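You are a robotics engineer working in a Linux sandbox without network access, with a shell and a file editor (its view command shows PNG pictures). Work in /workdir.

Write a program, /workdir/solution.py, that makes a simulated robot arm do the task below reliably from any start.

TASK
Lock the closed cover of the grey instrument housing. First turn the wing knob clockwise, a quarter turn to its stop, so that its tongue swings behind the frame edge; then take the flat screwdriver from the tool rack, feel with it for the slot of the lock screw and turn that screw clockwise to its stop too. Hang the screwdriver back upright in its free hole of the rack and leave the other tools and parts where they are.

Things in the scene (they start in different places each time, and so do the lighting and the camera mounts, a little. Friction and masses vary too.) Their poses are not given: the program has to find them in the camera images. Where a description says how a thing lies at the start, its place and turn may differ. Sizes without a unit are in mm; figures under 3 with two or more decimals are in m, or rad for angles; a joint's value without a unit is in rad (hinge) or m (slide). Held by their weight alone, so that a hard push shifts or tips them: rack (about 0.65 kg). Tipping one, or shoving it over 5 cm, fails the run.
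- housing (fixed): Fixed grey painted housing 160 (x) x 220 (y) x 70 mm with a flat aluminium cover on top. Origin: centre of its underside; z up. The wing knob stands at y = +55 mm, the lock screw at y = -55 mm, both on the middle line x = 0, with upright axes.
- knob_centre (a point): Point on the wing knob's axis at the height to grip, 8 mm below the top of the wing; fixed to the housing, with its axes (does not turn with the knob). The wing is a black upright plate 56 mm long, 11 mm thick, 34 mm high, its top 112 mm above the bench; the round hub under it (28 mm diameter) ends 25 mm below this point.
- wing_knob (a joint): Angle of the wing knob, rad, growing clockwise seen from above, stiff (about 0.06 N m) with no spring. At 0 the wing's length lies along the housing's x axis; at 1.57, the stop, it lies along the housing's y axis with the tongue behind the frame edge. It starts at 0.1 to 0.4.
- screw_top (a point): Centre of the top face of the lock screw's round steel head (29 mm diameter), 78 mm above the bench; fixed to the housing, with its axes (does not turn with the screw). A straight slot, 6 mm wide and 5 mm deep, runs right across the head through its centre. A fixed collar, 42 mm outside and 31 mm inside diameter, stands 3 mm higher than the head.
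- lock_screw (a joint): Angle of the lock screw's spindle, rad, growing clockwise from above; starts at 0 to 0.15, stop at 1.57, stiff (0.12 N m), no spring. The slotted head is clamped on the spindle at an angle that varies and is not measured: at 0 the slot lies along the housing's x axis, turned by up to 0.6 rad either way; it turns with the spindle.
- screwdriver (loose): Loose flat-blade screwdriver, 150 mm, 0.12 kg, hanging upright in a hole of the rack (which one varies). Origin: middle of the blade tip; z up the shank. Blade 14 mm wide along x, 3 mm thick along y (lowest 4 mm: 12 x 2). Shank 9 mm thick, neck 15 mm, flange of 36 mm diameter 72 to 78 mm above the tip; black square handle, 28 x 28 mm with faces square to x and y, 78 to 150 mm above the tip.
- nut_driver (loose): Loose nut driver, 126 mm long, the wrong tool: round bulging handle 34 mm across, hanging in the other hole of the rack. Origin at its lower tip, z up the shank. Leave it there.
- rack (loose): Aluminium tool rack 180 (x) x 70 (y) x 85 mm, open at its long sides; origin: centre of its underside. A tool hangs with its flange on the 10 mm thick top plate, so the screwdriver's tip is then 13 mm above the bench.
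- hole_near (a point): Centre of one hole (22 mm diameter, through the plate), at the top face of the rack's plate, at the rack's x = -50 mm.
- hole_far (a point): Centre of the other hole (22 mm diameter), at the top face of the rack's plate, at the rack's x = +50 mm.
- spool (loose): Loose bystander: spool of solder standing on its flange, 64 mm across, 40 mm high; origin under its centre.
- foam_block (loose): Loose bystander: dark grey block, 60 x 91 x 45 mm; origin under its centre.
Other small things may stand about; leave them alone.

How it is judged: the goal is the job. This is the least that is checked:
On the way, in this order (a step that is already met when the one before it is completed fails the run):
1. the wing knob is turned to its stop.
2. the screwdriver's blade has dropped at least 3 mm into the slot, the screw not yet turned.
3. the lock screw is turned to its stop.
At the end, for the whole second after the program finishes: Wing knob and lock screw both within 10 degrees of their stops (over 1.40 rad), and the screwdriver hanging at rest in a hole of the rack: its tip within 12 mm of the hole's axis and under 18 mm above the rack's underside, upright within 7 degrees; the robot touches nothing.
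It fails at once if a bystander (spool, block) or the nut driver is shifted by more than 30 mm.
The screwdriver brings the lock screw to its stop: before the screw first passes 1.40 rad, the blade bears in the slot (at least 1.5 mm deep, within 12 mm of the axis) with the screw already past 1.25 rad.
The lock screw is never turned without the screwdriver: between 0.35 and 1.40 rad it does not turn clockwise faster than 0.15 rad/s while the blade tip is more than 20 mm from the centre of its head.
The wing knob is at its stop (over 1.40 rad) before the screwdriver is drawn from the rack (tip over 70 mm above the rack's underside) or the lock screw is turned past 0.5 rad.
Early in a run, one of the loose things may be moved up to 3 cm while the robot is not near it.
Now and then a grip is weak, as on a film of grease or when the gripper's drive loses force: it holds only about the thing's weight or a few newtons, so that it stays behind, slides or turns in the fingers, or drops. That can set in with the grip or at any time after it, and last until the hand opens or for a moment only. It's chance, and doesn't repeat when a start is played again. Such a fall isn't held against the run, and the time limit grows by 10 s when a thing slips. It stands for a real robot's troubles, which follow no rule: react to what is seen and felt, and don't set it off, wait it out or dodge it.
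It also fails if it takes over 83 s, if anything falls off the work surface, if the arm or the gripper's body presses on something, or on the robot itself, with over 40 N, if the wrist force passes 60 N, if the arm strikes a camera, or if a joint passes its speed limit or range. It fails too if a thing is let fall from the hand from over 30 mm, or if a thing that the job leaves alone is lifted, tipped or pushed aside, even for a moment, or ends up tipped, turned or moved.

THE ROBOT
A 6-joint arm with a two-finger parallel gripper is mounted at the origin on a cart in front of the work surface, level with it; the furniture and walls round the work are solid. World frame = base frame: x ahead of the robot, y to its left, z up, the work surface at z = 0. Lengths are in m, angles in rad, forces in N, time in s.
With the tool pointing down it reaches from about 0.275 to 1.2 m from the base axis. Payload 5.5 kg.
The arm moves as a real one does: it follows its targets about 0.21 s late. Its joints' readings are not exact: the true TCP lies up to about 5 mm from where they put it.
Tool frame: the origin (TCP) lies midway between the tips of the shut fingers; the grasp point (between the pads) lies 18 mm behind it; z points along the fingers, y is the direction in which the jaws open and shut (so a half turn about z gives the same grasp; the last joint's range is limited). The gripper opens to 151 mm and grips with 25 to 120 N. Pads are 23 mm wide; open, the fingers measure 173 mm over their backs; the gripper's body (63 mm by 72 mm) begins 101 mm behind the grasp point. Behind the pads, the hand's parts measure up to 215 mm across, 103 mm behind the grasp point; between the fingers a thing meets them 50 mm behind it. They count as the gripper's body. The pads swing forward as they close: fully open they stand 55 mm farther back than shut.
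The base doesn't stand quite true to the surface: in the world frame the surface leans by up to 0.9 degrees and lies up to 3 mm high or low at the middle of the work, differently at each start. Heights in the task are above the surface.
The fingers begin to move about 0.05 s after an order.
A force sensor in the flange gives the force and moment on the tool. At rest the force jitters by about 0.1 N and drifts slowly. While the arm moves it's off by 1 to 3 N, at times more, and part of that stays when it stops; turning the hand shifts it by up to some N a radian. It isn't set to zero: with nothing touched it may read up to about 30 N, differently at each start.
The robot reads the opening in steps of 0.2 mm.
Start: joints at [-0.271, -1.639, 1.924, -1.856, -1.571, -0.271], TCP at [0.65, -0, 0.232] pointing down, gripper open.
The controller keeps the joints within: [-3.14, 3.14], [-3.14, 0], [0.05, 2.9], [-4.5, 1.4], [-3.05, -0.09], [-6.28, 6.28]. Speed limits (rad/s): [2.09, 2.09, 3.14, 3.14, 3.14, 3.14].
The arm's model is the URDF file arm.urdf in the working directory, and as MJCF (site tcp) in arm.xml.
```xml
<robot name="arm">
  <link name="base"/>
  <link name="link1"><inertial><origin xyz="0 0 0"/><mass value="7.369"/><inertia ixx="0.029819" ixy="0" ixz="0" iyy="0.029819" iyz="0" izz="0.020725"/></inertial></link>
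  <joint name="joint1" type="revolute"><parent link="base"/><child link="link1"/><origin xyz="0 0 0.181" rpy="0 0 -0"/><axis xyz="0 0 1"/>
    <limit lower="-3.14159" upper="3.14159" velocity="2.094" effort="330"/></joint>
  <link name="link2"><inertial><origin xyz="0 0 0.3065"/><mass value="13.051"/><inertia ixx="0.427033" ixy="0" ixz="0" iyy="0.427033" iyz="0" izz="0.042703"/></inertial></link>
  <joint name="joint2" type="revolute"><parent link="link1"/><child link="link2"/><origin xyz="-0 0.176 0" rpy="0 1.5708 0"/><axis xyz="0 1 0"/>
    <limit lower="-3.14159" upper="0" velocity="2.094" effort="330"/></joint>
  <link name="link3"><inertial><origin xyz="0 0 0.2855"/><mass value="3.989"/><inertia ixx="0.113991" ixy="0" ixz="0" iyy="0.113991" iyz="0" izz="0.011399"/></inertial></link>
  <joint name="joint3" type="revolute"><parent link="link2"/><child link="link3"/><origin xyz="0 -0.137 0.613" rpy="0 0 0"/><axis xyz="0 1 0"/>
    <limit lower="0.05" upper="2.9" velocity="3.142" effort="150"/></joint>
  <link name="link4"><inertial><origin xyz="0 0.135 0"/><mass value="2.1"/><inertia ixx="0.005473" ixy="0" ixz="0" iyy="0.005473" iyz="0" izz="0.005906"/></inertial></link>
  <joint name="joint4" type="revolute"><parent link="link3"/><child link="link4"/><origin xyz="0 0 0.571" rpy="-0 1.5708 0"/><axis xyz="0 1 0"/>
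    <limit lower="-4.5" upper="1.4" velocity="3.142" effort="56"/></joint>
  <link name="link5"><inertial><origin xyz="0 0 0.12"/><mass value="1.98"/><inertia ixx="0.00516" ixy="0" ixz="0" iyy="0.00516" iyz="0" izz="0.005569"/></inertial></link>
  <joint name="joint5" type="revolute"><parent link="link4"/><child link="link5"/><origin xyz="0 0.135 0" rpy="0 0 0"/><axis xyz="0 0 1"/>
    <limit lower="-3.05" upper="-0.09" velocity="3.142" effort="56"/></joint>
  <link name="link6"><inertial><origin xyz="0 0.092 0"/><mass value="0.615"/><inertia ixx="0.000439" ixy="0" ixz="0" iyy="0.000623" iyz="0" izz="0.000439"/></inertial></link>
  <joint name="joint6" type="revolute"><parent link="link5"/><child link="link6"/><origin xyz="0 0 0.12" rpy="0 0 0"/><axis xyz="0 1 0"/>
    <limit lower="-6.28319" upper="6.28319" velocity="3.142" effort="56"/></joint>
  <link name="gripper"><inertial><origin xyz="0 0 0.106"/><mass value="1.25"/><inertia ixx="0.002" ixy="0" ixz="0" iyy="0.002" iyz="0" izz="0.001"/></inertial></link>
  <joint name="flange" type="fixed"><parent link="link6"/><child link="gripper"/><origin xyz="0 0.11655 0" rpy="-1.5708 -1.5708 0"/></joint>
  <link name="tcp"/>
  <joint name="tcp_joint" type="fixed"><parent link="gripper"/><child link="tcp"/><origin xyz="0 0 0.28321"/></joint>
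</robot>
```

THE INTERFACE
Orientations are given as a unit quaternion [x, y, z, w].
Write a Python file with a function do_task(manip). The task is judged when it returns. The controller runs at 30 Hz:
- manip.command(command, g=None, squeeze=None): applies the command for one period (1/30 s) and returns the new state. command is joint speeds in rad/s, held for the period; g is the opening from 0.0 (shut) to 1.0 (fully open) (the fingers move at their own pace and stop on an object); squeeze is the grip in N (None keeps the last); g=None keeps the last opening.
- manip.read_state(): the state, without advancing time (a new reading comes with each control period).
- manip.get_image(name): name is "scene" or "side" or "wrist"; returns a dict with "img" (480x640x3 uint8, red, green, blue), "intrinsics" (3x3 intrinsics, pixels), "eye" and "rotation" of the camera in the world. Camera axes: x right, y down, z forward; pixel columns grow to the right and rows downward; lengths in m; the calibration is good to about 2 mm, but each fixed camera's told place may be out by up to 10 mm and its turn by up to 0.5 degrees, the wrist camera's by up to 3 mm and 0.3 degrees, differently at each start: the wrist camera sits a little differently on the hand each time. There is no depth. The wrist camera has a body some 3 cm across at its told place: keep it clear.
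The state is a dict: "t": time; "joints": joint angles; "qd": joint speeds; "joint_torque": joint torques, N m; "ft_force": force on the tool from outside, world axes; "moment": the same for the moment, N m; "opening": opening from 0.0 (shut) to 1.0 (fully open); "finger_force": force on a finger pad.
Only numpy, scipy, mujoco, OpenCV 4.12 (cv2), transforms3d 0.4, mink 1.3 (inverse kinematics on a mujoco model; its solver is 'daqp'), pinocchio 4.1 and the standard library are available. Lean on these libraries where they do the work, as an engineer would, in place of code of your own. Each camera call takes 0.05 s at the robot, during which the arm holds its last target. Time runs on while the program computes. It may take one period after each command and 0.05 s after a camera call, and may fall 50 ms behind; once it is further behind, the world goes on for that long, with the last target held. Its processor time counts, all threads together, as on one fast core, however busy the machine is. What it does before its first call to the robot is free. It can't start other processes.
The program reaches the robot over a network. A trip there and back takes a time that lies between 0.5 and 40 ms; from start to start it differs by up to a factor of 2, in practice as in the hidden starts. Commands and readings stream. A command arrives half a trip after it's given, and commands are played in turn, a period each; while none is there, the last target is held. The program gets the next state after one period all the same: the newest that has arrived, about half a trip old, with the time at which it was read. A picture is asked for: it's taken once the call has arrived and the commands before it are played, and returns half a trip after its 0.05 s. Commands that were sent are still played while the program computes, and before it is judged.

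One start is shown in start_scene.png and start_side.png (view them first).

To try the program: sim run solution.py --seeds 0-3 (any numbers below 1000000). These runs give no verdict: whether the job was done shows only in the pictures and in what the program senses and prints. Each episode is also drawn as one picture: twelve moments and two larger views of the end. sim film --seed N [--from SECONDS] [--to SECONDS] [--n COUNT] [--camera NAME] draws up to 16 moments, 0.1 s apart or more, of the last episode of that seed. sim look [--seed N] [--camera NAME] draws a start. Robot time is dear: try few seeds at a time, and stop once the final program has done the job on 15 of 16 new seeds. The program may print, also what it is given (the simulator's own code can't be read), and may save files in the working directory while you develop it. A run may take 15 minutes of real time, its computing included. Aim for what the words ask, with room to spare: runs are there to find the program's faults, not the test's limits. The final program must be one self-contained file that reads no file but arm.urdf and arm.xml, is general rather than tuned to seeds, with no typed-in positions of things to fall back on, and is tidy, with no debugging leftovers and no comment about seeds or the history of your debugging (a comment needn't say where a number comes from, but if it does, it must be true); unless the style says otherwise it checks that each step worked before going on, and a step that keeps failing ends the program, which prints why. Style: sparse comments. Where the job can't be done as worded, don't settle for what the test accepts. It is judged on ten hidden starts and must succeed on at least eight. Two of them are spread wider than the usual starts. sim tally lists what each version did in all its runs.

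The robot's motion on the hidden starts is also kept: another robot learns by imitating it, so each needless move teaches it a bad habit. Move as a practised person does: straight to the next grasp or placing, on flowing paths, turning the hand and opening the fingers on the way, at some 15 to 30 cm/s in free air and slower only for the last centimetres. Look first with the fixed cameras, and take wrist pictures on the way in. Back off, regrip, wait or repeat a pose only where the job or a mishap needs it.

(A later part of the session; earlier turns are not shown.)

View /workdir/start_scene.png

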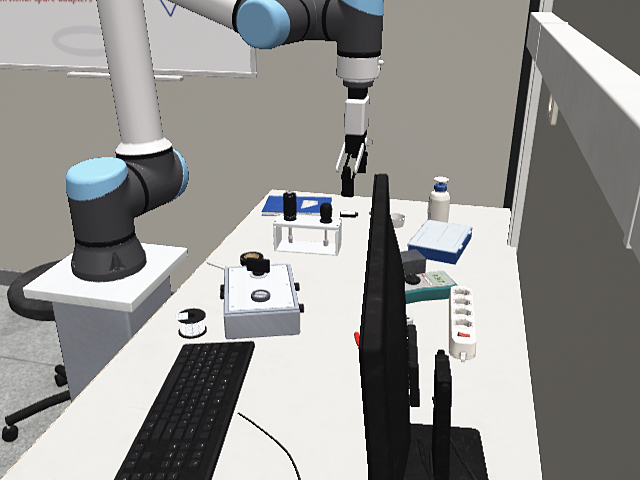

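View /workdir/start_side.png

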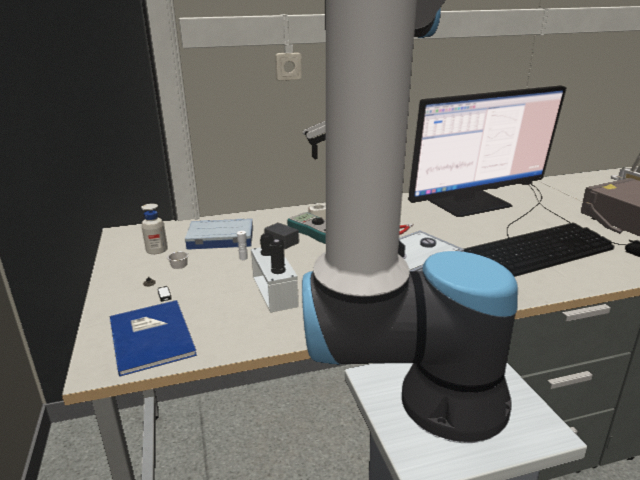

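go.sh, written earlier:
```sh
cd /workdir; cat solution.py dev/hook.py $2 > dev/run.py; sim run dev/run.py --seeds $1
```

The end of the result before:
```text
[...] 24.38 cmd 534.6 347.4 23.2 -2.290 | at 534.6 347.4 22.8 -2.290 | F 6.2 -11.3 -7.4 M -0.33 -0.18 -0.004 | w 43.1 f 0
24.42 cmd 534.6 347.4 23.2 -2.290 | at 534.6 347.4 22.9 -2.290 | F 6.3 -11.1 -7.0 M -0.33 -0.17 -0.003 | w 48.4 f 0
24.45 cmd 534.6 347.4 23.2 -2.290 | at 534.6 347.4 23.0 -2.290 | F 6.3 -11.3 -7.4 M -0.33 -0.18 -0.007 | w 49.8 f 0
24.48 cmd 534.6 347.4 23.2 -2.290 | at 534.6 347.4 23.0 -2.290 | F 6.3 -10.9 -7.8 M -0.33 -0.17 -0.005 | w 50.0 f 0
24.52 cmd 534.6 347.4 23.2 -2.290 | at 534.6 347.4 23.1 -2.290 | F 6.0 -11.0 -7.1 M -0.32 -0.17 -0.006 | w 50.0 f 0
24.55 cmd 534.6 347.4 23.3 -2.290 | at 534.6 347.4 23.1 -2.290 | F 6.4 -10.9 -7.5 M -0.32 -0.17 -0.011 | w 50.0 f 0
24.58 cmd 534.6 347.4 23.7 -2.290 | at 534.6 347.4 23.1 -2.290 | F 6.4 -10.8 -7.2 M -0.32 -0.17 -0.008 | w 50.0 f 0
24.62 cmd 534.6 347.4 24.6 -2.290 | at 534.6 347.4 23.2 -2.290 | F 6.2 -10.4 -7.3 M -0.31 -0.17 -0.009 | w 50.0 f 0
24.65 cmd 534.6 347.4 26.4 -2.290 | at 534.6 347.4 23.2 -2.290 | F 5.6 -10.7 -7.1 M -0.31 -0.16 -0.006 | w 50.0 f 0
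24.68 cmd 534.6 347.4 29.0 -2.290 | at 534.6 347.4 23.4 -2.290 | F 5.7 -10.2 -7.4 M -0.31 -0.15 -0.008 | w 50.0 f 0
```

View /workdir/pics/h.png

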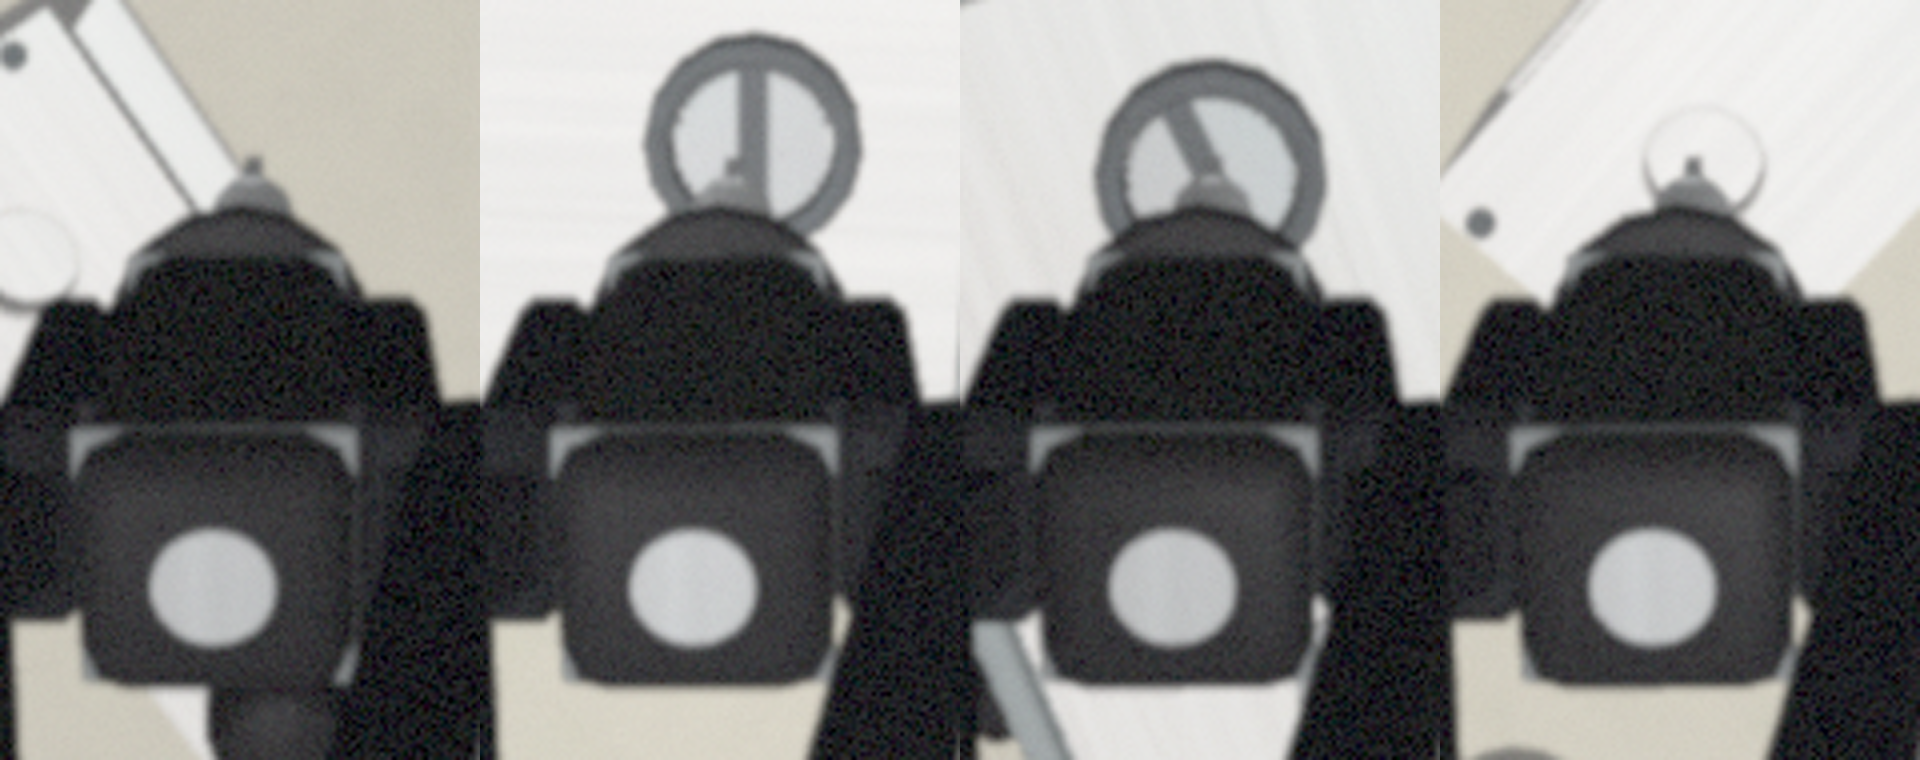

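```bash
cd /workdir; python - <<'E'
s=open('solution.py').read()
head=s[:s.index('# Moving')]
head=head.replace('from types import','import time\nfrom types import')
head=head.replace('''def ease(s):
    return s ** 3 * (10 - 15 * s + 6 * s * s)


''','')
head=head.replace('''HANDLE_GRIP = 0.091
''','''HANDLE_GRIP = 0.091
PAD_CENTRE = 0.018
CARRY_HEIGHT = 0.142
BLADE_PLAY = 0.35
''').replace("FULL_OPENING = 0.151\n","LAG, LEAD = 0.21, 0.10\nFULL_OPENING = 0.151\n")
head=head.replace('''class Failure(Exception):
    pass
''','''class Failure(Exception):
    pass


class Dropped(Exception):
    pass
''')
head=head.replace('''    def likeness(self, poses, pattern):
''','''    def likeness(self, poses, pattern, put=place):
''').replace("uv = self.project(place(poses, points))","uv = self.project(put(poses, points))")
head=head.replace('''WING_TURN =''','''DRIVER_IN_HAND = [
    ((-1, 0.35), ring(0, 0, 0.150, 0.009, 10)),
    ((0.5, 9), ring(0, 0, 0.150, 0.0045, 8)),
    ((-1, 0.35), ring(0, 0, 0.074, 0.0155, 12)[[0, 1, -1]]),
    (NOT_BLACK, ring(0, 0, 0.072, 0.0205, 12)[[1, -1]]),
]
BLADE_CORNER = lattice([0.0055, 0.0065], np.linspace(-0.002, 0.002, 9), [0])
WING_TURN =''')
head=head.replace('''class Estimate:''','''def in_hand(held, points):
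    """Points of the screwdriver in the upright hand frame; held is (x, y, slide out, swing about the jaws' axis)."""
    return (points - [0, 0, HANDLE_GRIP + PAD_CENTRE + held[2]]) @ turn([0, held[3], 0]).T + [*held[:2], PAD_CENTRE]


def held_parts(s):
    return DRIVER_PARTS, s.view.tcp + in_hand(s.held, DRIVER_POINTS) @ s.view.hand.T


class Estimate:''')
head=head.replace("hanging=[0.0015, 0.0015, 0.3],","hanging=[0.0015, 0.0015, 0.3], held=[0.0004, 0.0004, 0.003, 0.02],")
head=head.replace("SimpleNamespace(**{k: x[i]","SimpleNamespace(view=view, **{k: x[i]")
tail='''# Moving. A pose is (x, y, z, yaw, lean about x, lean about y); the hand's frame is taken upright, z away from the fingertips.

def rotation_of(pose):
    return turn([*pose[4:], 0]) @ rot_z(pose[3])


def pose_of(p, R, yaw_near):
    axis = np.cross([0, 0, 1], R[:, 2])
    sine = np.linalg.norm(axis)
    lean = axis * np.arctan2(sine, R[2, 2]) / max(sine, 1e-12)
    x, y, _ = turn(-lean) @ R[:, 0]
    return np.r_[p, yaw_near + wrap(np.arctan2(y, x) - yaw_near, 2 * np.pi), lean[:2]]


def raised(pose, height):
    return pose + np.r_[rotation_of(pose)[:, 2] * height, 0, 0, 0]


class Arm:
    """Guides a frame fixed to the hand along overlapping smooth strokes."""

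    def __init__(self, manip):
        self.model = mujoco.MjModel.from_xml_path("arm.xml")
        self.data = mujoco.MjData(self.model)
        self.manip = manip
        self.state = manip.read_state()
        self.q = np.array(self.state["joints"])
        self.point, self.axes = np.zeros(3), np.eye(3)
        self.pose = pose_of(*self.fk(self.q), 0)
        self.plan = np.zeros((0, 6))
        self.g = self.squeeze = None
        self.carrying = False
        self.loads = []
        self.ticked = time.process_time()

    def fk(self, q):
        self.data.qpos[:] = q
        mujoco.mj_kinematics(self.model, self.data)
        return self.data.site_xpos[0].copy(), self.data.site_xmat[0].reshape(3, 3) @ DOWNWARD

    def ik(self, pose, q):
        hand, J = rotation_of(pose) @ self.axes.T, np.zeros((6, 6))
        for _ in range(2):
            p, R = self.fk(q)
            mujoco.mj_comPos(self.model, self.data)
            mujoco.mj_jacSite(self.model, self.data, J[:3], J[3:], 0)
            error = np.r_[pose[:3] - hand @ self.point - p, Rotation.from_matrix(hand @ R.T).as_rotvec()]
            q = q + np.linalg.solve(J, error)
        return q

    def pose_at(self, q):
        p, R = self.fk(q)
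        return pose_of(p + R @ self.point, R @ self.axes, self.pose[3])

    def actual(self):
        return self.pose_at(self.state["joints"])

    def guide(self, point=np.zeros(3), axes=np.eye(3)):
        self.point, self.axes = point, axes
        self.pose = self.pose_at(self.q)

    def width(self):
        return self.state["opening"] * FULL_OPENING

    def load(self, periods=2):
        return np.mean(self.loads[-periods:], 0)

    def goal(self):
        return self.pose + self.plan.sum(0)

    def aim(self, pose, seconds=None):
        change = pose - self.goal()
        seconds = seconds or 0.4 + max(np.linalg.norm(change[:3]) / 0.26, np.linalg.norm(change[3:]) / 1.6)
        n = round(seconds / DT)
        t = (np.arange(n) + 0.5) * DT
        pace = np.r_[np.sin(np.pi / 2 * np.clip(np.minimum(t, t[::-1]) / min(0.5, n * DT / 2), 0, 1)) ** 2, 0]
        pace = (pace + LEAD / DT * np.diff(pace, prepend=0)) / pace.sum()
        self.plan = np.pad(self.plan, ((0, max(0, n + 1 - len(self.plan))), (0, 0)))
        self.plan[:n + 1] += pace[:, None] * change

    def halt(self):
        self.plan = self.plan[:0]

    def tick(self):
        self.pose, self.plan = self.pose + self.plan[:1].sum(0), self.plan[1:]
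        speed = (self.ik(self.pose, self.q) - self.q) / DT
        speed /= max(1, np.max(abs(speed) / JOINT_SPEED))
        self.q = self.q + speed * DT
        self.state = self.manip.command(speed, self.g, self.squeeze)
        self.loads.append(np.r_[self.state["ft_force"], self.state["moment"]])
        self.ticked = time.process_time()
        if self.carrying and self.width() < 0.015:
            self.carrying = False
            raise Dropped

    def keep_going(self):
        """Called during long computations, so that the motion flows on."""
        if time.process_time() - self.ticked > DT / 2:
            self.tick()

    def run(self, seconds):
        for _ in range(round(seconds / DT)):
            self.tick()

    def finish(self, early=0.0):
        self.run(len(self.plan) * DT - early)

    def arrive(self):
        self.finish()
        for _ in range(15):
            if np.linalg.norm((self.pose - self.actual())[:3]) < 0.0006:
                break
            self.tick()

    def open(self, width):
        self.g, self.carrying = width / FULL_OPENING, False

    def close(self, squeeze):
        self.g, self.squeeze = 0.0, squeeze
        widths = []
        while len(widths) < 60 and (len(widths) < 7 or widths[-3] - widths[-1] > 0.0003):
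            self.tick()
            widths.append(self.width())
        return widths[-1]

    def give_way(self, load, lever, press):
        """Yield to side forces, read from the moments, and keep pressing down lightly."""
        side = np.array([-load[4], load[3]]) / lever
        self.pose[:2] += np.clip((side - side.clip(-1, 1)) * 0.0003, -0.01, 0.01) * DT
        self.pose[2] += np.clip((load[2] - press) * 0.0001, -0.003, 0.003) * DT

    def touch_down(self, target, above, below):
        """Go on to target and creep the last stretch until contact. Gives whether it was felt, and the load before it."""
        rest = self.load(6)
        while len(self.plan) > 4 and self.load()[2] - rest[2] < 8:
            self.tick()
        if len(self.plan) <= 4:
            while self.actual()[2] > target[2] + above and self.load()[2] - rest[2] < 8:
                self.pose = raised(self.pose, -0.009 * DT)
                self.tick()
        if self.load()[2] - rest[2] < 8:
            rest = self.load(4)
        while not (felt := self.load(1)[2] - rest[2] > 3.5) and self.pose[2] > target[2] - below:
            self.pose = raised(self.pose, -0.008 * DT)
            self.tick()
        self.halt()
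        self.pose[2] = self.actual()[2]
        return felt, rest

    def twist(self, angle, lever, press, rest):
        """Turn clockwise until the stop, expected after angle, is felt. Gives up if the fingers are prised apart."""
        start, width, rate, torques = self.pose[3], self.width(), 0, []
        while start - self.pose[3] < angle + 0.5 and self.width() < width + 0.004:
            load = self.load() - rest
            left = angle - start + self.actual()[3]
            if left > 0.3:
                torques.append(load[5])
            drag = np.clip(np.median(torques[-15:]), 0.06, 0.25) if len(torques) > 20 else 0.16
            if load[5] > drag + (0.1 if left < 0.3 else 0.4):
                return True
            rate = min(rate + 5 * DT, np.clip(5 * (angle - start + self.pose[3]), 0.3, 1.4))
            self.pose[3] -= rate * DT
            self.give_way(load, lever, press)
            self.tick()
        return False


class Job:
    def __init__(self, manip):
        self.manip, self.est, self.arm = manip, Estimate(), Arm(manip)
        self.scene, self.side, wrist = (View(manip.get_image(name)) for name in ("scene", "side", "wrist"))
        p, R = self.arm.fk(self.arm.q)
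        self.hand_in_camera = wrist.R.T @ (p - wrist.eye), wrist.R.T @ R
        self.overview = self.with_hand(wrist)
        self.housing_near = self.rack_near = self.slot_at_start = None
        self.blade_turn = 0
        self.screw_locked = False

    # Looking

    def with_hand(self, view):
        p, R = self.hand_in_camera
        view.tcp, view.hand = view.eye + view.R @ p, view.R @ R
        half = self.arm.width() / 2
        back = 0.0793 - np.sqrt(0.0793 ** 2 - half ** 2)
        finger = np.r_[lattice([-0.014, 0.014], [half - 0.002, half + 0.014], [back - 0.002, back + 0.04]),
                       lattice([-0.02, 0.02], [half + 0.04], [back + 0.045]),
                       lattice([-0.02, 0.02], [0.012, 0.045], [0.125])]
        for part in (finger, finger * [1, -1, 1], box(0.03, 0.09, 0.128, 0.19)):
            view.hide(view.tcp + part @ view.hand.T)
        behind = self.arm.pose - self.arm.actual()
        view.speed = (np.linalg.norm(behind[:3]) + 0.08 * np.linalg.norm(behind[3:])) / LAG
        return view

    def look(self):
        return self.with_hand(View(self.manip.get_image("wrist")))

    def fit(self, view, model):
        return self.est.fit(view, model, self.arm.keep_going)

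    def find_things(self):
        middle = self.arm.pose[:2]
        from_side, side_score = self.scene.search(HOUSING_FROM_SIDE, middle, 0.4, 0.007)
        from_above, above_score = self.overview.search(HOUSING_FROM_ABOVE, middle, 0.3, 0.006)
        if max(side_score, above_score) < 0.7:
            raise Failure("the housing is not to be seen")
        self.housing_near = from_above if above_score > min(side_score, 0.88) else from_side
        self.rack_near, score = self.scene.search(RACK_FROM_SIDE, middle, 0.55, 0.007)
        note('coarse', from_side, side_score, from_above, above_score, self.rack_near, score)
        if np.linalg.norm((from_above - from_side)[:2]) < 0.05:
            self.housing_near = from_above
            self.rack_near[:2] += (from_above - from_side)[:2]
        if score < 0.85:
            other, other_score = self.side.search(RACK_FROM_SIDE, middle, 0.55, 0.007)
            if max(score, other_score) < 0.7:
                raise Failure("the rack is not to be seen")
            if other_score > score:
                self.rack_near = other

    def measure_housing(self, view):
        (x, y, yaw), _ = view.search(HOUSING_FROM_ABOVE, self.housing_near, 0.07, 0.003, self.arm.keep_going)
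        self.est.reset("housing", [x, y, 0, yaw])
        self.guess_slot(view, 0)
        return self.measure_wing(view)

    def measure_wing(self, view):
        est = self.est
        est.reset("wing", wrap(view.best_turn(est.housing[:3], *WING_TURN) - est.housing[3] + 0.8, np.pi) - 0.8)
        return self.fit(view, housing_parts)

    def guess_slot(self, view, near):
        est = self.est
        yaw = view.best_turn(standing(est.housing, est.lean, SCREW), *SLOT_TURN)
        est.reset("slot", near + wrap(yaw - est.housing[3] - near, np.pi))

    def measure_hanging(self, view, reach):
        est = self.est
        (x, y, yaw), score = view.search(RACK_FROM_ABOVE, self.rack_near, reach, 0.003, self.arm.keep_going)
        note('rack', np.array([x, y, yaw]), score)
        if score < 0.75:
            return False
        z = est.housing[2] + np.cross([*est.lean, 0], [x, y, 0] - est.housing[:3])[2]
        est.reset("rack", [x, y, z, yaw])
        est.reset("hanging", [0, 0, wrap(view.best_turn([x, y, 0], *HANDLE_TURN) - yaw, np.pi / 2)])
        return self.fit(view, hanging_parts)

    def measure_held(self, view):
        """Find the screwdriver in the fingers and guide its tip from now on. Gives how far the tip has shifted."""
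        est = self.est
        before = est.held

        def put(grips, points):
            return view.tcp + np.array([in_hand(grip, points) for grip in grips]) @ view.hand.T

        grip, doubt = before, 1
        if view.likeness([before], DRIVER_IN_HAND[:3], put)[0] < 0.9:
            grips = np.array([[*before[:2], slide, swing] for slide in np.arange(-0.012, 0.055, 0.003)
                              for swing in np.arange(-0.6, 0.61, 0.04)])
            grip = grips[np.argmax(view.likeness(grips, DRIVER_IN_HAND, put) - 0.05 * abs(grips[:, 3]))]
            doubt = [5, 1, 3, 5]
        est.reset("held", grip, doubt)
        if not self.fit(view, held_parts):
            est.reset("held", grip)
        self.guide_tip()
        return np.linalg.norm(in_hand(est.held, np.zeros(3)) - in_hand(before, np.zeros(3)))

    def guide_tip(self):
        held = self.est.held
        self.arm.guide(in_hand(held, np.zeros(3)), turn([0, held[3], 0]) @ rot_z(self.blade_turn))

    def blade_is_crosswise(self, view):
        """A blade that lies along the pads shows a corner past the flange."""
        _, uv = self.est.pixels(view, lambda s: (None, view.tcp + in_hand(s.held, BLADE_CORNER) @ view.hand.T), self.est.x)
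        note('blade', view.read(view.tone, uv).reshape(2, -1).min(1), view.read(view.tone, uv).max())
        return view.read(view.tone, uv).min() > 0.7

    # Places

    def at(self, base, point, yaw):
        return np.r_[standing(base, self.est.lean, np.array(point)), yaw, self.est.lean]

    def over_knob(self, height):
        est = self.est
        return self.at(est.housing, [0, 0, height], wrap(est.housing[3], np.pi) + est.wing[0])

    def over_slot(self, height):
        est = self.est
        return self.at(est.housing, SCREW + [0, 0, height], wrap(est.housing[3], np.pi) + est.slot[0])

    def over_handle(self, height):
        est = self.est
        return self.at(est.rack, [*est.hanging[:2], height], wrap(est.rack[3], np.pi) + est.hanging[2])

    def over_hole(self, height):
        return self.at(self.est.rack, [0, 0, height], self.arm.goal()[3])

    # Steps

    def approach_knob(self):
        arm = self.arm
        x, y, yaw = self.housing_near
        arm.open(0.042)
        arm.aim(np.array([x, y, 0.165, wrap(yaw, np.pi) - 0.25, 0, 0]), 0.75 + np.hypot(x - arm.pose[0], y - arm.pose[1]) / 0.4)
        arm.finish(0.35)
        for _ in range(4):
            if self.measure_housing(self.look()):
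                return
            arm.run(0.15)
        raise Failure("the wrist camera does not find the housing")

    def lock_knob(self):
        arm, est = self.arm, self.est
        for _ in range(4):
            arm.aim(self.over_knob(0.15), 0.4 + abs(self.over_knob(0)[3] - arm.goal()[3]) / 1.6)
            arm.finish(0.45)
            arm.aim(self.over_knob(KNOB_GRIP), 0.8)
            arm.run(0.3)
            self.fit(self.look(), housing_parts)
            arm.aim(self.over_knob(KNOB_GRIP), 0.35)
            arm.open(0.026)
            arm.arrive()
            rest = arm.load(3)
            if 0.005 < arm.close(40) < 0.016:
                felt = arm.twist(np.pi / 2 + est.wing[0], 0.265, 0, rest)
                note('knob', felt, arm.actual()[3] - est.housing[3], arm.state['t'])
                arm.pose[3] = arm.actual()[3]
            arm.open(0.052)
            arm.run(0.1)
            arm.aim(raised(arm.pose, 0.065), 0.7)
            arm.run(0.35)
            if self.measure_wing(self.look()) and est.wing[0] < -1.5:
                return
            print("the knob is short of its stop: turning it again")
            arm.finish(0.2)
        raise Failure("the wing knob does not reach its stop")

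    def approach_rack(self):
        arm = self.arm
        x, y, yaw = self.rack_near
        along = rot_z(wrap(yaw, np.pi))[:, 0]
        hover = np.r_[[x, y, 0.225] - 0.015 * along, wrap(yaw, np.pi), self.est.lean]
        arm.aim(np.r_[arm.goal()[:2], hover[2], arm.goal()[3:]], 0.7)
        arm.run(0.1)
        arm.aim(np.r_[arm.goal()[:3], hover[3:]])
        arm.aim(hover)
        arm.finish(0.35)
        if self.measure_hanging(self.look(), 0.15):
            return
        # From farther back the fingers hide none of the rack.
        arm.aim(hover + np.r_[0.05 * rot_z(yaw)[:, 0] - 0.08 * along, 0, 0, 0])
        for early in (0.3, 0):
            arm.finish(early)
            if self.measure_hanging(self.look(), 0.18):
                return
        raise Failure("the wrist camera does not find the screwdriver in the rack")

    def grip_driver(self, tip):
        arm = self.arm
        if not 0.022 < arm.close(70) < 0.031:
            return False
        p, R = arm.fk(arm.state["joints"])
        x, _, z = R.T @ (tip - p)
        self.est.reset("held", [x, 0, -z - HANDLE_GRIP, 0])
        self.guide_tip()
        arm.carrying = True
        return True

    def draw_driver(self):
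        arm = self.arm
        grip = HANGING_TIP + HANDLE_GRIP
        self.rack_near = self.est.rack[[0, 1, 3]]
        for _ in range(4):
            self.blade_turn = 0
            arm.aim(self.over_handle(0.185))
            arm.finish(0.35)
            arm.aim(self.over_handle(grip), 0.95)
            arm.run(0.3)
            self.fit(self.look(), hanging_parts)
            arm.aim(self.over_handle(grip), 0.35)
            arm.open(0.044)
            arm.arrive()
            if self.grip_driver(self.over_handle(HANGING_TIP)[:3]):
                arm.aim(self.over_hole(CARRY_HEIGHT), 1.0)
                arm.run(0.6)
                view = self.look()
                shift = self.measure_held(view)
                note('lift shift', shift, arm.state['finger_force'])
                if shift < 0.005 and arm.state["finger_force"] > 20:
                    if self.blade_is_crosswise(view):
                        self.blade_turn = -np.pi / 2
                        self.guide_tip()
                    return
                print("the screwdriver slips: setting it back for a new grip")
                self.seat_driver()
            self.let_go()
        raise Failure("no firm grip on the screwdriver")

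    def carry(self, over, height):
        """Carry the tip across to a place and start down towards height above it."""
        arm = self.arm
        arm.aim(over(CARRY_HEIGHT))
        arm.finish(0.45)
        arm.aim(over(height), 0.75)
        arm.finish(0.35)

    def depth(self):
        return self.over_slot(SCREW_TOP)[2] - self.arm.actual()[2]

    def feel_for_slot(self):
        """Lower the blade until it touches; if it stands on the head, twiddle it until it drops in."""
        arm = self.arm
        view = self.look()
        self.measure_held(view)
        self.fit(self.past_driver(view), housing_parts)
        arm.aim(np.r_[self.over_slot(SCREW_TOP)[:2], arm.goal()[2], self.over_slot(0)[3:]])
        arm.finish(0.45)
        arm.aim(self.over_slot(SCREW_TOP + 0.003), 0.55)
        felt, rest = arm.touch_down(self.over_slot(SCREW_TOP), 0.002, 0.010)
        note('depth', felt, self.depth(), arm.state['t'])
        if self.depth() < 0.0025:
            for angle in (0.4, -0.8, 2.2):
                arm.aim(arm.pose + [0, 0, 0, angle, 0, 0], 0.4 + abs(angle) / 0.6)
                while len(arm.plan) and self.depth() < 0.0015:
                    arm.pose[2] += np.clip((arm.load()[2] - rest[2] - 8) * 0.0003, -0.003, 0.003) * DT
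                    arm.tick()
                if len(arm.plan):
                    arm.halt()
                    arm.pose[3] = arm.actual()[3]
                    felt, rest = arm.touch_down(self.over_slot(SCREW_TOP), 0, 0.010)
                    break
        return felt, rest

    def past_driver(self, view):
        for part in (np.r_[FLANGE, BAND] * [1.15, 1.15, 1], drum(0.0095, 0, 0.072)):
            view.hide(view.tcp + in_hand(self.est.held, part) @ view.hand.T)
        return view

    def lock_screw(self):
        arm, est = self.arm, self.est
        self.carry(self.over_slot, SCREW_TOP + 0.02)
        for _ in range(4):
            felt, rest = self.feel_for_slot()
            stopped = False
            if self.depth() > 0.0025:
                y0 = arm.pose[3]
                stopped = arm.twist(1.55 + BLADE_PLAY - (self.slot_at_start - est.slot[0]), 0.375, 4, rest)
                note('screw', stopped, y0 - arm.actual()[3], arm.state['t'])
                arm.pose[3] = arm.actual()[3]
                arm.aim(arm.pose + [0, 0, 0, 0.2, 0, 0], 0.35)
                arm.run(0.2)
            arm.aim(raised(arm.goal(), CARRY_HEIGHT - SCREW_TOP + self.depth()), 0.75)
            arm.run(0.35)
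            view = self.look()
            self.measure_held(view)
            self.guess_slot(self.past_driver(view), self.slot_at_start - 0.8)
            seen = self.fit(view, housing_parts)
            note('turned', self.slot_at_start - est.slot[0])
            if stopped and seen and self.slot_at_start - est.slot[0] > 1.35:
                self.screw_locked = True
                return
            print("the screw is short of its stop: setting the blade in again")
            arm.aim(raised(arm.goal(), SCREW_TOP + 0.02 - CARRY_HEIGHT), 0.6)
            arm.finish()
        raise Failure("the lock screw does not reach its stop")

    def seat_driver(self):
        arm, est = self.arm, self.est
        for _ in range(3):
            view = self.look()
            self.measure_held(view)
            est.reset("rack", est.rack, [0.1, 0.1, 0.1, 0.1])
            self.fit(self.past_driver(view), rack_parts)
            arm.aim(self.over_hole(PLATE_TOP + 0.012))
            arm.finish(0.3)
            arm.aim(self.over_hole(HANGING_TIP + 0.003), 1.05)
            felt, _ = arm.touch_down(self.over_hole(HANGING_TIP), 0.002, 0.005)
            gap = arm.actual()[2] - self.over_hole(HANGING_TIP)[2]
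            note('seat', felt, gap, arm.state['t'])
            if gap < 0.008:
                return
            self.measure_held(self.look())
            if arm.actual()[2] - self.over_hole(HANGING_TIP)[2] < 0.008:
                return
            print("the screwdriver catches above its seat: lifting it again")
            arm.aim(self.over_hole(PLATE_TOP + 0.02))
            arm.finish()
        raise Failure("the screwdriver does not go into its hole")

    def let_go(self):
        arm = self.arm
        arm.open(0.052)
        arm.guide()
        arm.run(0.15)
        arm.aim(self.over_hole(0.2), 0.8)
        arm.finish()
        return self.measure_hanging(self.look(), 0.03)

    def run(self):
        self.find_things()
        self.approach_knob()
        self.lock_knob()
        self.slot_at_start = self.est.slot[0]
        self.approach_rack()
        self.draw_driver()
        self.lock_screw()
        self.carry(self.over_hole, PLATE_TOP + 0.025)
        self.seat_driver()
        if not self.let_go():
            raise Failure("the screwdriver does not hang in the rack")


def do_task(manip):
    try:
        Job(manip).run()
        print("done: knob and screw are at their stops and the screwdriver hangs in the rack")
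    except Failure as reason:
        print("stopped:", reason)
'''
open('solution.py','w').write(head+tail)
E
cat >> dev/hook.py <<'E'
def note(*a): print(*[round(float(x),4) if isinstance(x,(float,np.floating)) else x for x in a])
E
sh dev/go.sh 0-3; for t in 88104 90760; do python dev/show.py $t fits; done
```

```text
seed 0: ran (1.49 s)
  peaks (forces smoothed over 0.04 s; joint_speed as a share of its limit): {'wrist_N': 0.24, 'joint_speed': 0.0}
  printed:
    coarse [ 0.596  -0.0482 -0.4194] 0.9655 [ 0.601  -0.0754 -0.393 ] 0.8187 [ 0.5236  0.405  -2.9856] 0.9451
    Traceback (most recent call last):
      File "/workdir/dev/run.py", line 870, in do_task
        try: _task(_M(manip))
             ~~~~~^^^^^^^^^^^
      File "/workdir/dev/run.py", line 841, in do_task
        Job(manip).run()
        ~~~~~~~~~~~~~~^^
      File "/workdir/dev/run.py", line 827, in run
        self.approach_knob()
        ~~~~~~~~~~~~~~~~~~^^
      File "/workdir/dev/run.py", line 631, in approach_knob
        arm.finish(0.35)
        ~~~~~~~~~~^^^^^^
      File "/workdir/dev/run.py", line 433, in finish
        self.run(len(self.plan) * DT - early)
        ~~~~~~~~^^^^^^^^^^^^^^^^^^^^^^^^^^^^^
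      File "/workdir/dev/run.py", line 430, in run
        self.tick()
        ~~~~~~~~~^^
      File "/workdir/dev/run.py", line 859, in _t
        _tick(self); _rec['log'].append(np.r_[self.state['t'],self.pose,self.position(),self.yaw(),self.loads[-1],self.width(),self.state['finger_force'],self.state['joints']])
                                                                        ^^^^^^^^^^^^^
    AttributeError: 'Arm' object has no attribute 'position'
    tag 88104
seed 1: ran (1.49 s)
  peaks (forces smoothed over 0.04 s; joint_speed as a share of its limit): {'wrist_N': 0.23, 'joint_speed': 0.0}
  printed:
    coarse [ 0.5853 -0.0104  0.3484] 0.9271 [ 0.5816 -0.0051  0.3876] 0.982 [0.4479 0.2098 0.0728] 0.9444
    Traceback (most recent call last):
      File "/workdir/dev/run.py", line 870, in do_task
        try: _task(_M(manip))
             ~~~~~^^^^^^^^^^^
      File "/workdir/dev/run.py", line 841, in do_task
        Job(manip).run()
        ~~~~~~~~~~~~~~^^
      File "/workdir/dev/run.py", line 827, in run
        self.approach_knob()
        ~~~~~~~~~~~~~~~~~~^^
      File "/workdir/dev/run.py", line 631, in approach_knob
        arm.finish(0.35)
        ~~~~~~~~~~^^^^^^
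      File "/workdir/dev/run.py", line 433, in finish
        self.run(len(self.plan) * DT - early)
        ~~~~~~~~^^^^^^^^^^^^^^^^^^^^^^^^^^^^^
      File "/workdir/dev/run.py", line 430, in run
        self.tick()
        ~~~~~~~~~^^
      File "/workdir/dev/run.py", line 859, in _t
        _tick(self); _rec['log'].append(np.r_[self.state['t'],self.pose,self.position(),self.yaw(),self.loads[-1],self.width(),self.state['finger_force'],self.state['joints']])
                                                                        ^^^^^^^^^^^^^
    AttributeError: 'Arm' object has no attribute 'position'
    tag 90760
seed 2: ran (1.49 s)
  peaks (forces smoothed over 0.04 s; joint_speed as a share of its limit): {'wrist_N': 0.22, 'joint_speed': 0.0}
  printed:
    coarse [ 0.5231  0.0706 -0.354 ] 0.9583 [ 0.5315  0.0593 -0.3194] 0.8214 [0.5418 0.3431 2.8468] 0.934
    Traceback (most recent call last):
      File "/workdir/dev/run.py", line 870, in do_task
        try: _task(_M(manip))
             ~~~~~^^^^^^^^^^^
      File "/workdir/dev/run.py", line 841, in do_task
        Job(manip).run()
        ~~~~~~~~~~~~~~^^
      File "/workdir/dev/run.py", line 827, in run
        self.approach_knob()
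        ~~~~~~~~~~~~~~~~~~^^
      File "/workdir/dev/run.py", line 631, in approach_knob
        arm.finish(0.35)
        ~~~~~~~~~~^^^^^^
      File "/workdir/dev/run.py", line 433, in finish
        self.run(len(self.plan) * DT - early)
        ~~~~~~~~^^^^^^^^^^^^^^^^^^^^^^^^^^^^^
      File "/workdir/dev/run.py", line 430, in run
        self.tick()
        ~~~~~~~~~^^
      File "/workdir/dev/run.py", line 859, in _t
        _tick(self); _rec['log'].append(np.r_[self.state['t'],self.pose,self.position(),self.yaw(),self.loads[-1],self.width(),self.state['finger_force'],self.state['joints']])
                                                                        ^^^^^^^^^^^^^
    AttributeError: 'Arm' object has no attribute 'position'
    tag 87303
seed 3: ran (1.49 s)
  peaks (forces smoothed over 0.04 s; joint_speed as a share of its limit): {'wrist_N': 0.24, 'joint_speed': 0.0}
  printed:
    coarse [ 0.5559 -0.1056  0.056 ] 0.9583 [ 0.554  -0.0845  0.0934] 0.7792 [0.5724 0.2991 2.8466] 0.9224
    Traceback (most recent call last):
      File "/workdir/dev/run.py", line 870, in do_task
        try: _task(_M(manip))
             ~~~~~^^^^^^^^^^^
      File "/workdir/dev/run.py", line 841, in do_task
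        Job(manip).run()
        ~~~~~~~~~~~~~~^^
      File "/workdir/dev/run.py", line 827, in run
        self.approach_knob()
        ~~~~~~~~~~~~~~~~~~^^
      File "/workdir/dev/run.py", line 631, in approach_knob
        arm.finish(0.35)
        ~~~~~~~~~~^^^^^^
      File "/workdir/dev/run.py", line 433, in finish
        self.run(len(self.plan) * DT - early)
        ~~~~~~~~^^^^^^^^^^^^^^^^^^^^^^^^^^^^^
      File "/workdir/dev/run.py", line 430, in run
        self.tick()
        ~~~~~~~~~^^
      File "/workdir/dev/run.py", line 859, in _t
        _tick(self); _rec['log'].append(np.r_[self.state['t'],self.pose,self.position(),self.yaw(),self.loads[-1],self.width(),self.state['finger_force'],self.state['joints']])
                                                                        ^^^^^^^^^^^^^
    AttributeError: 'Arm' object has no attribute 'position'
    tag 87502
seed 0 drawn, picture: /workdir/pics/film_16_0.png
seed 1 drawn, picture: /workdir/pics/film_16_1.png
seed 2 drawn, picture: /workdir/pics/film_16_2.png
seed 3 drawn, picture: /workdir/pics/film_16_3.png
4 run
```

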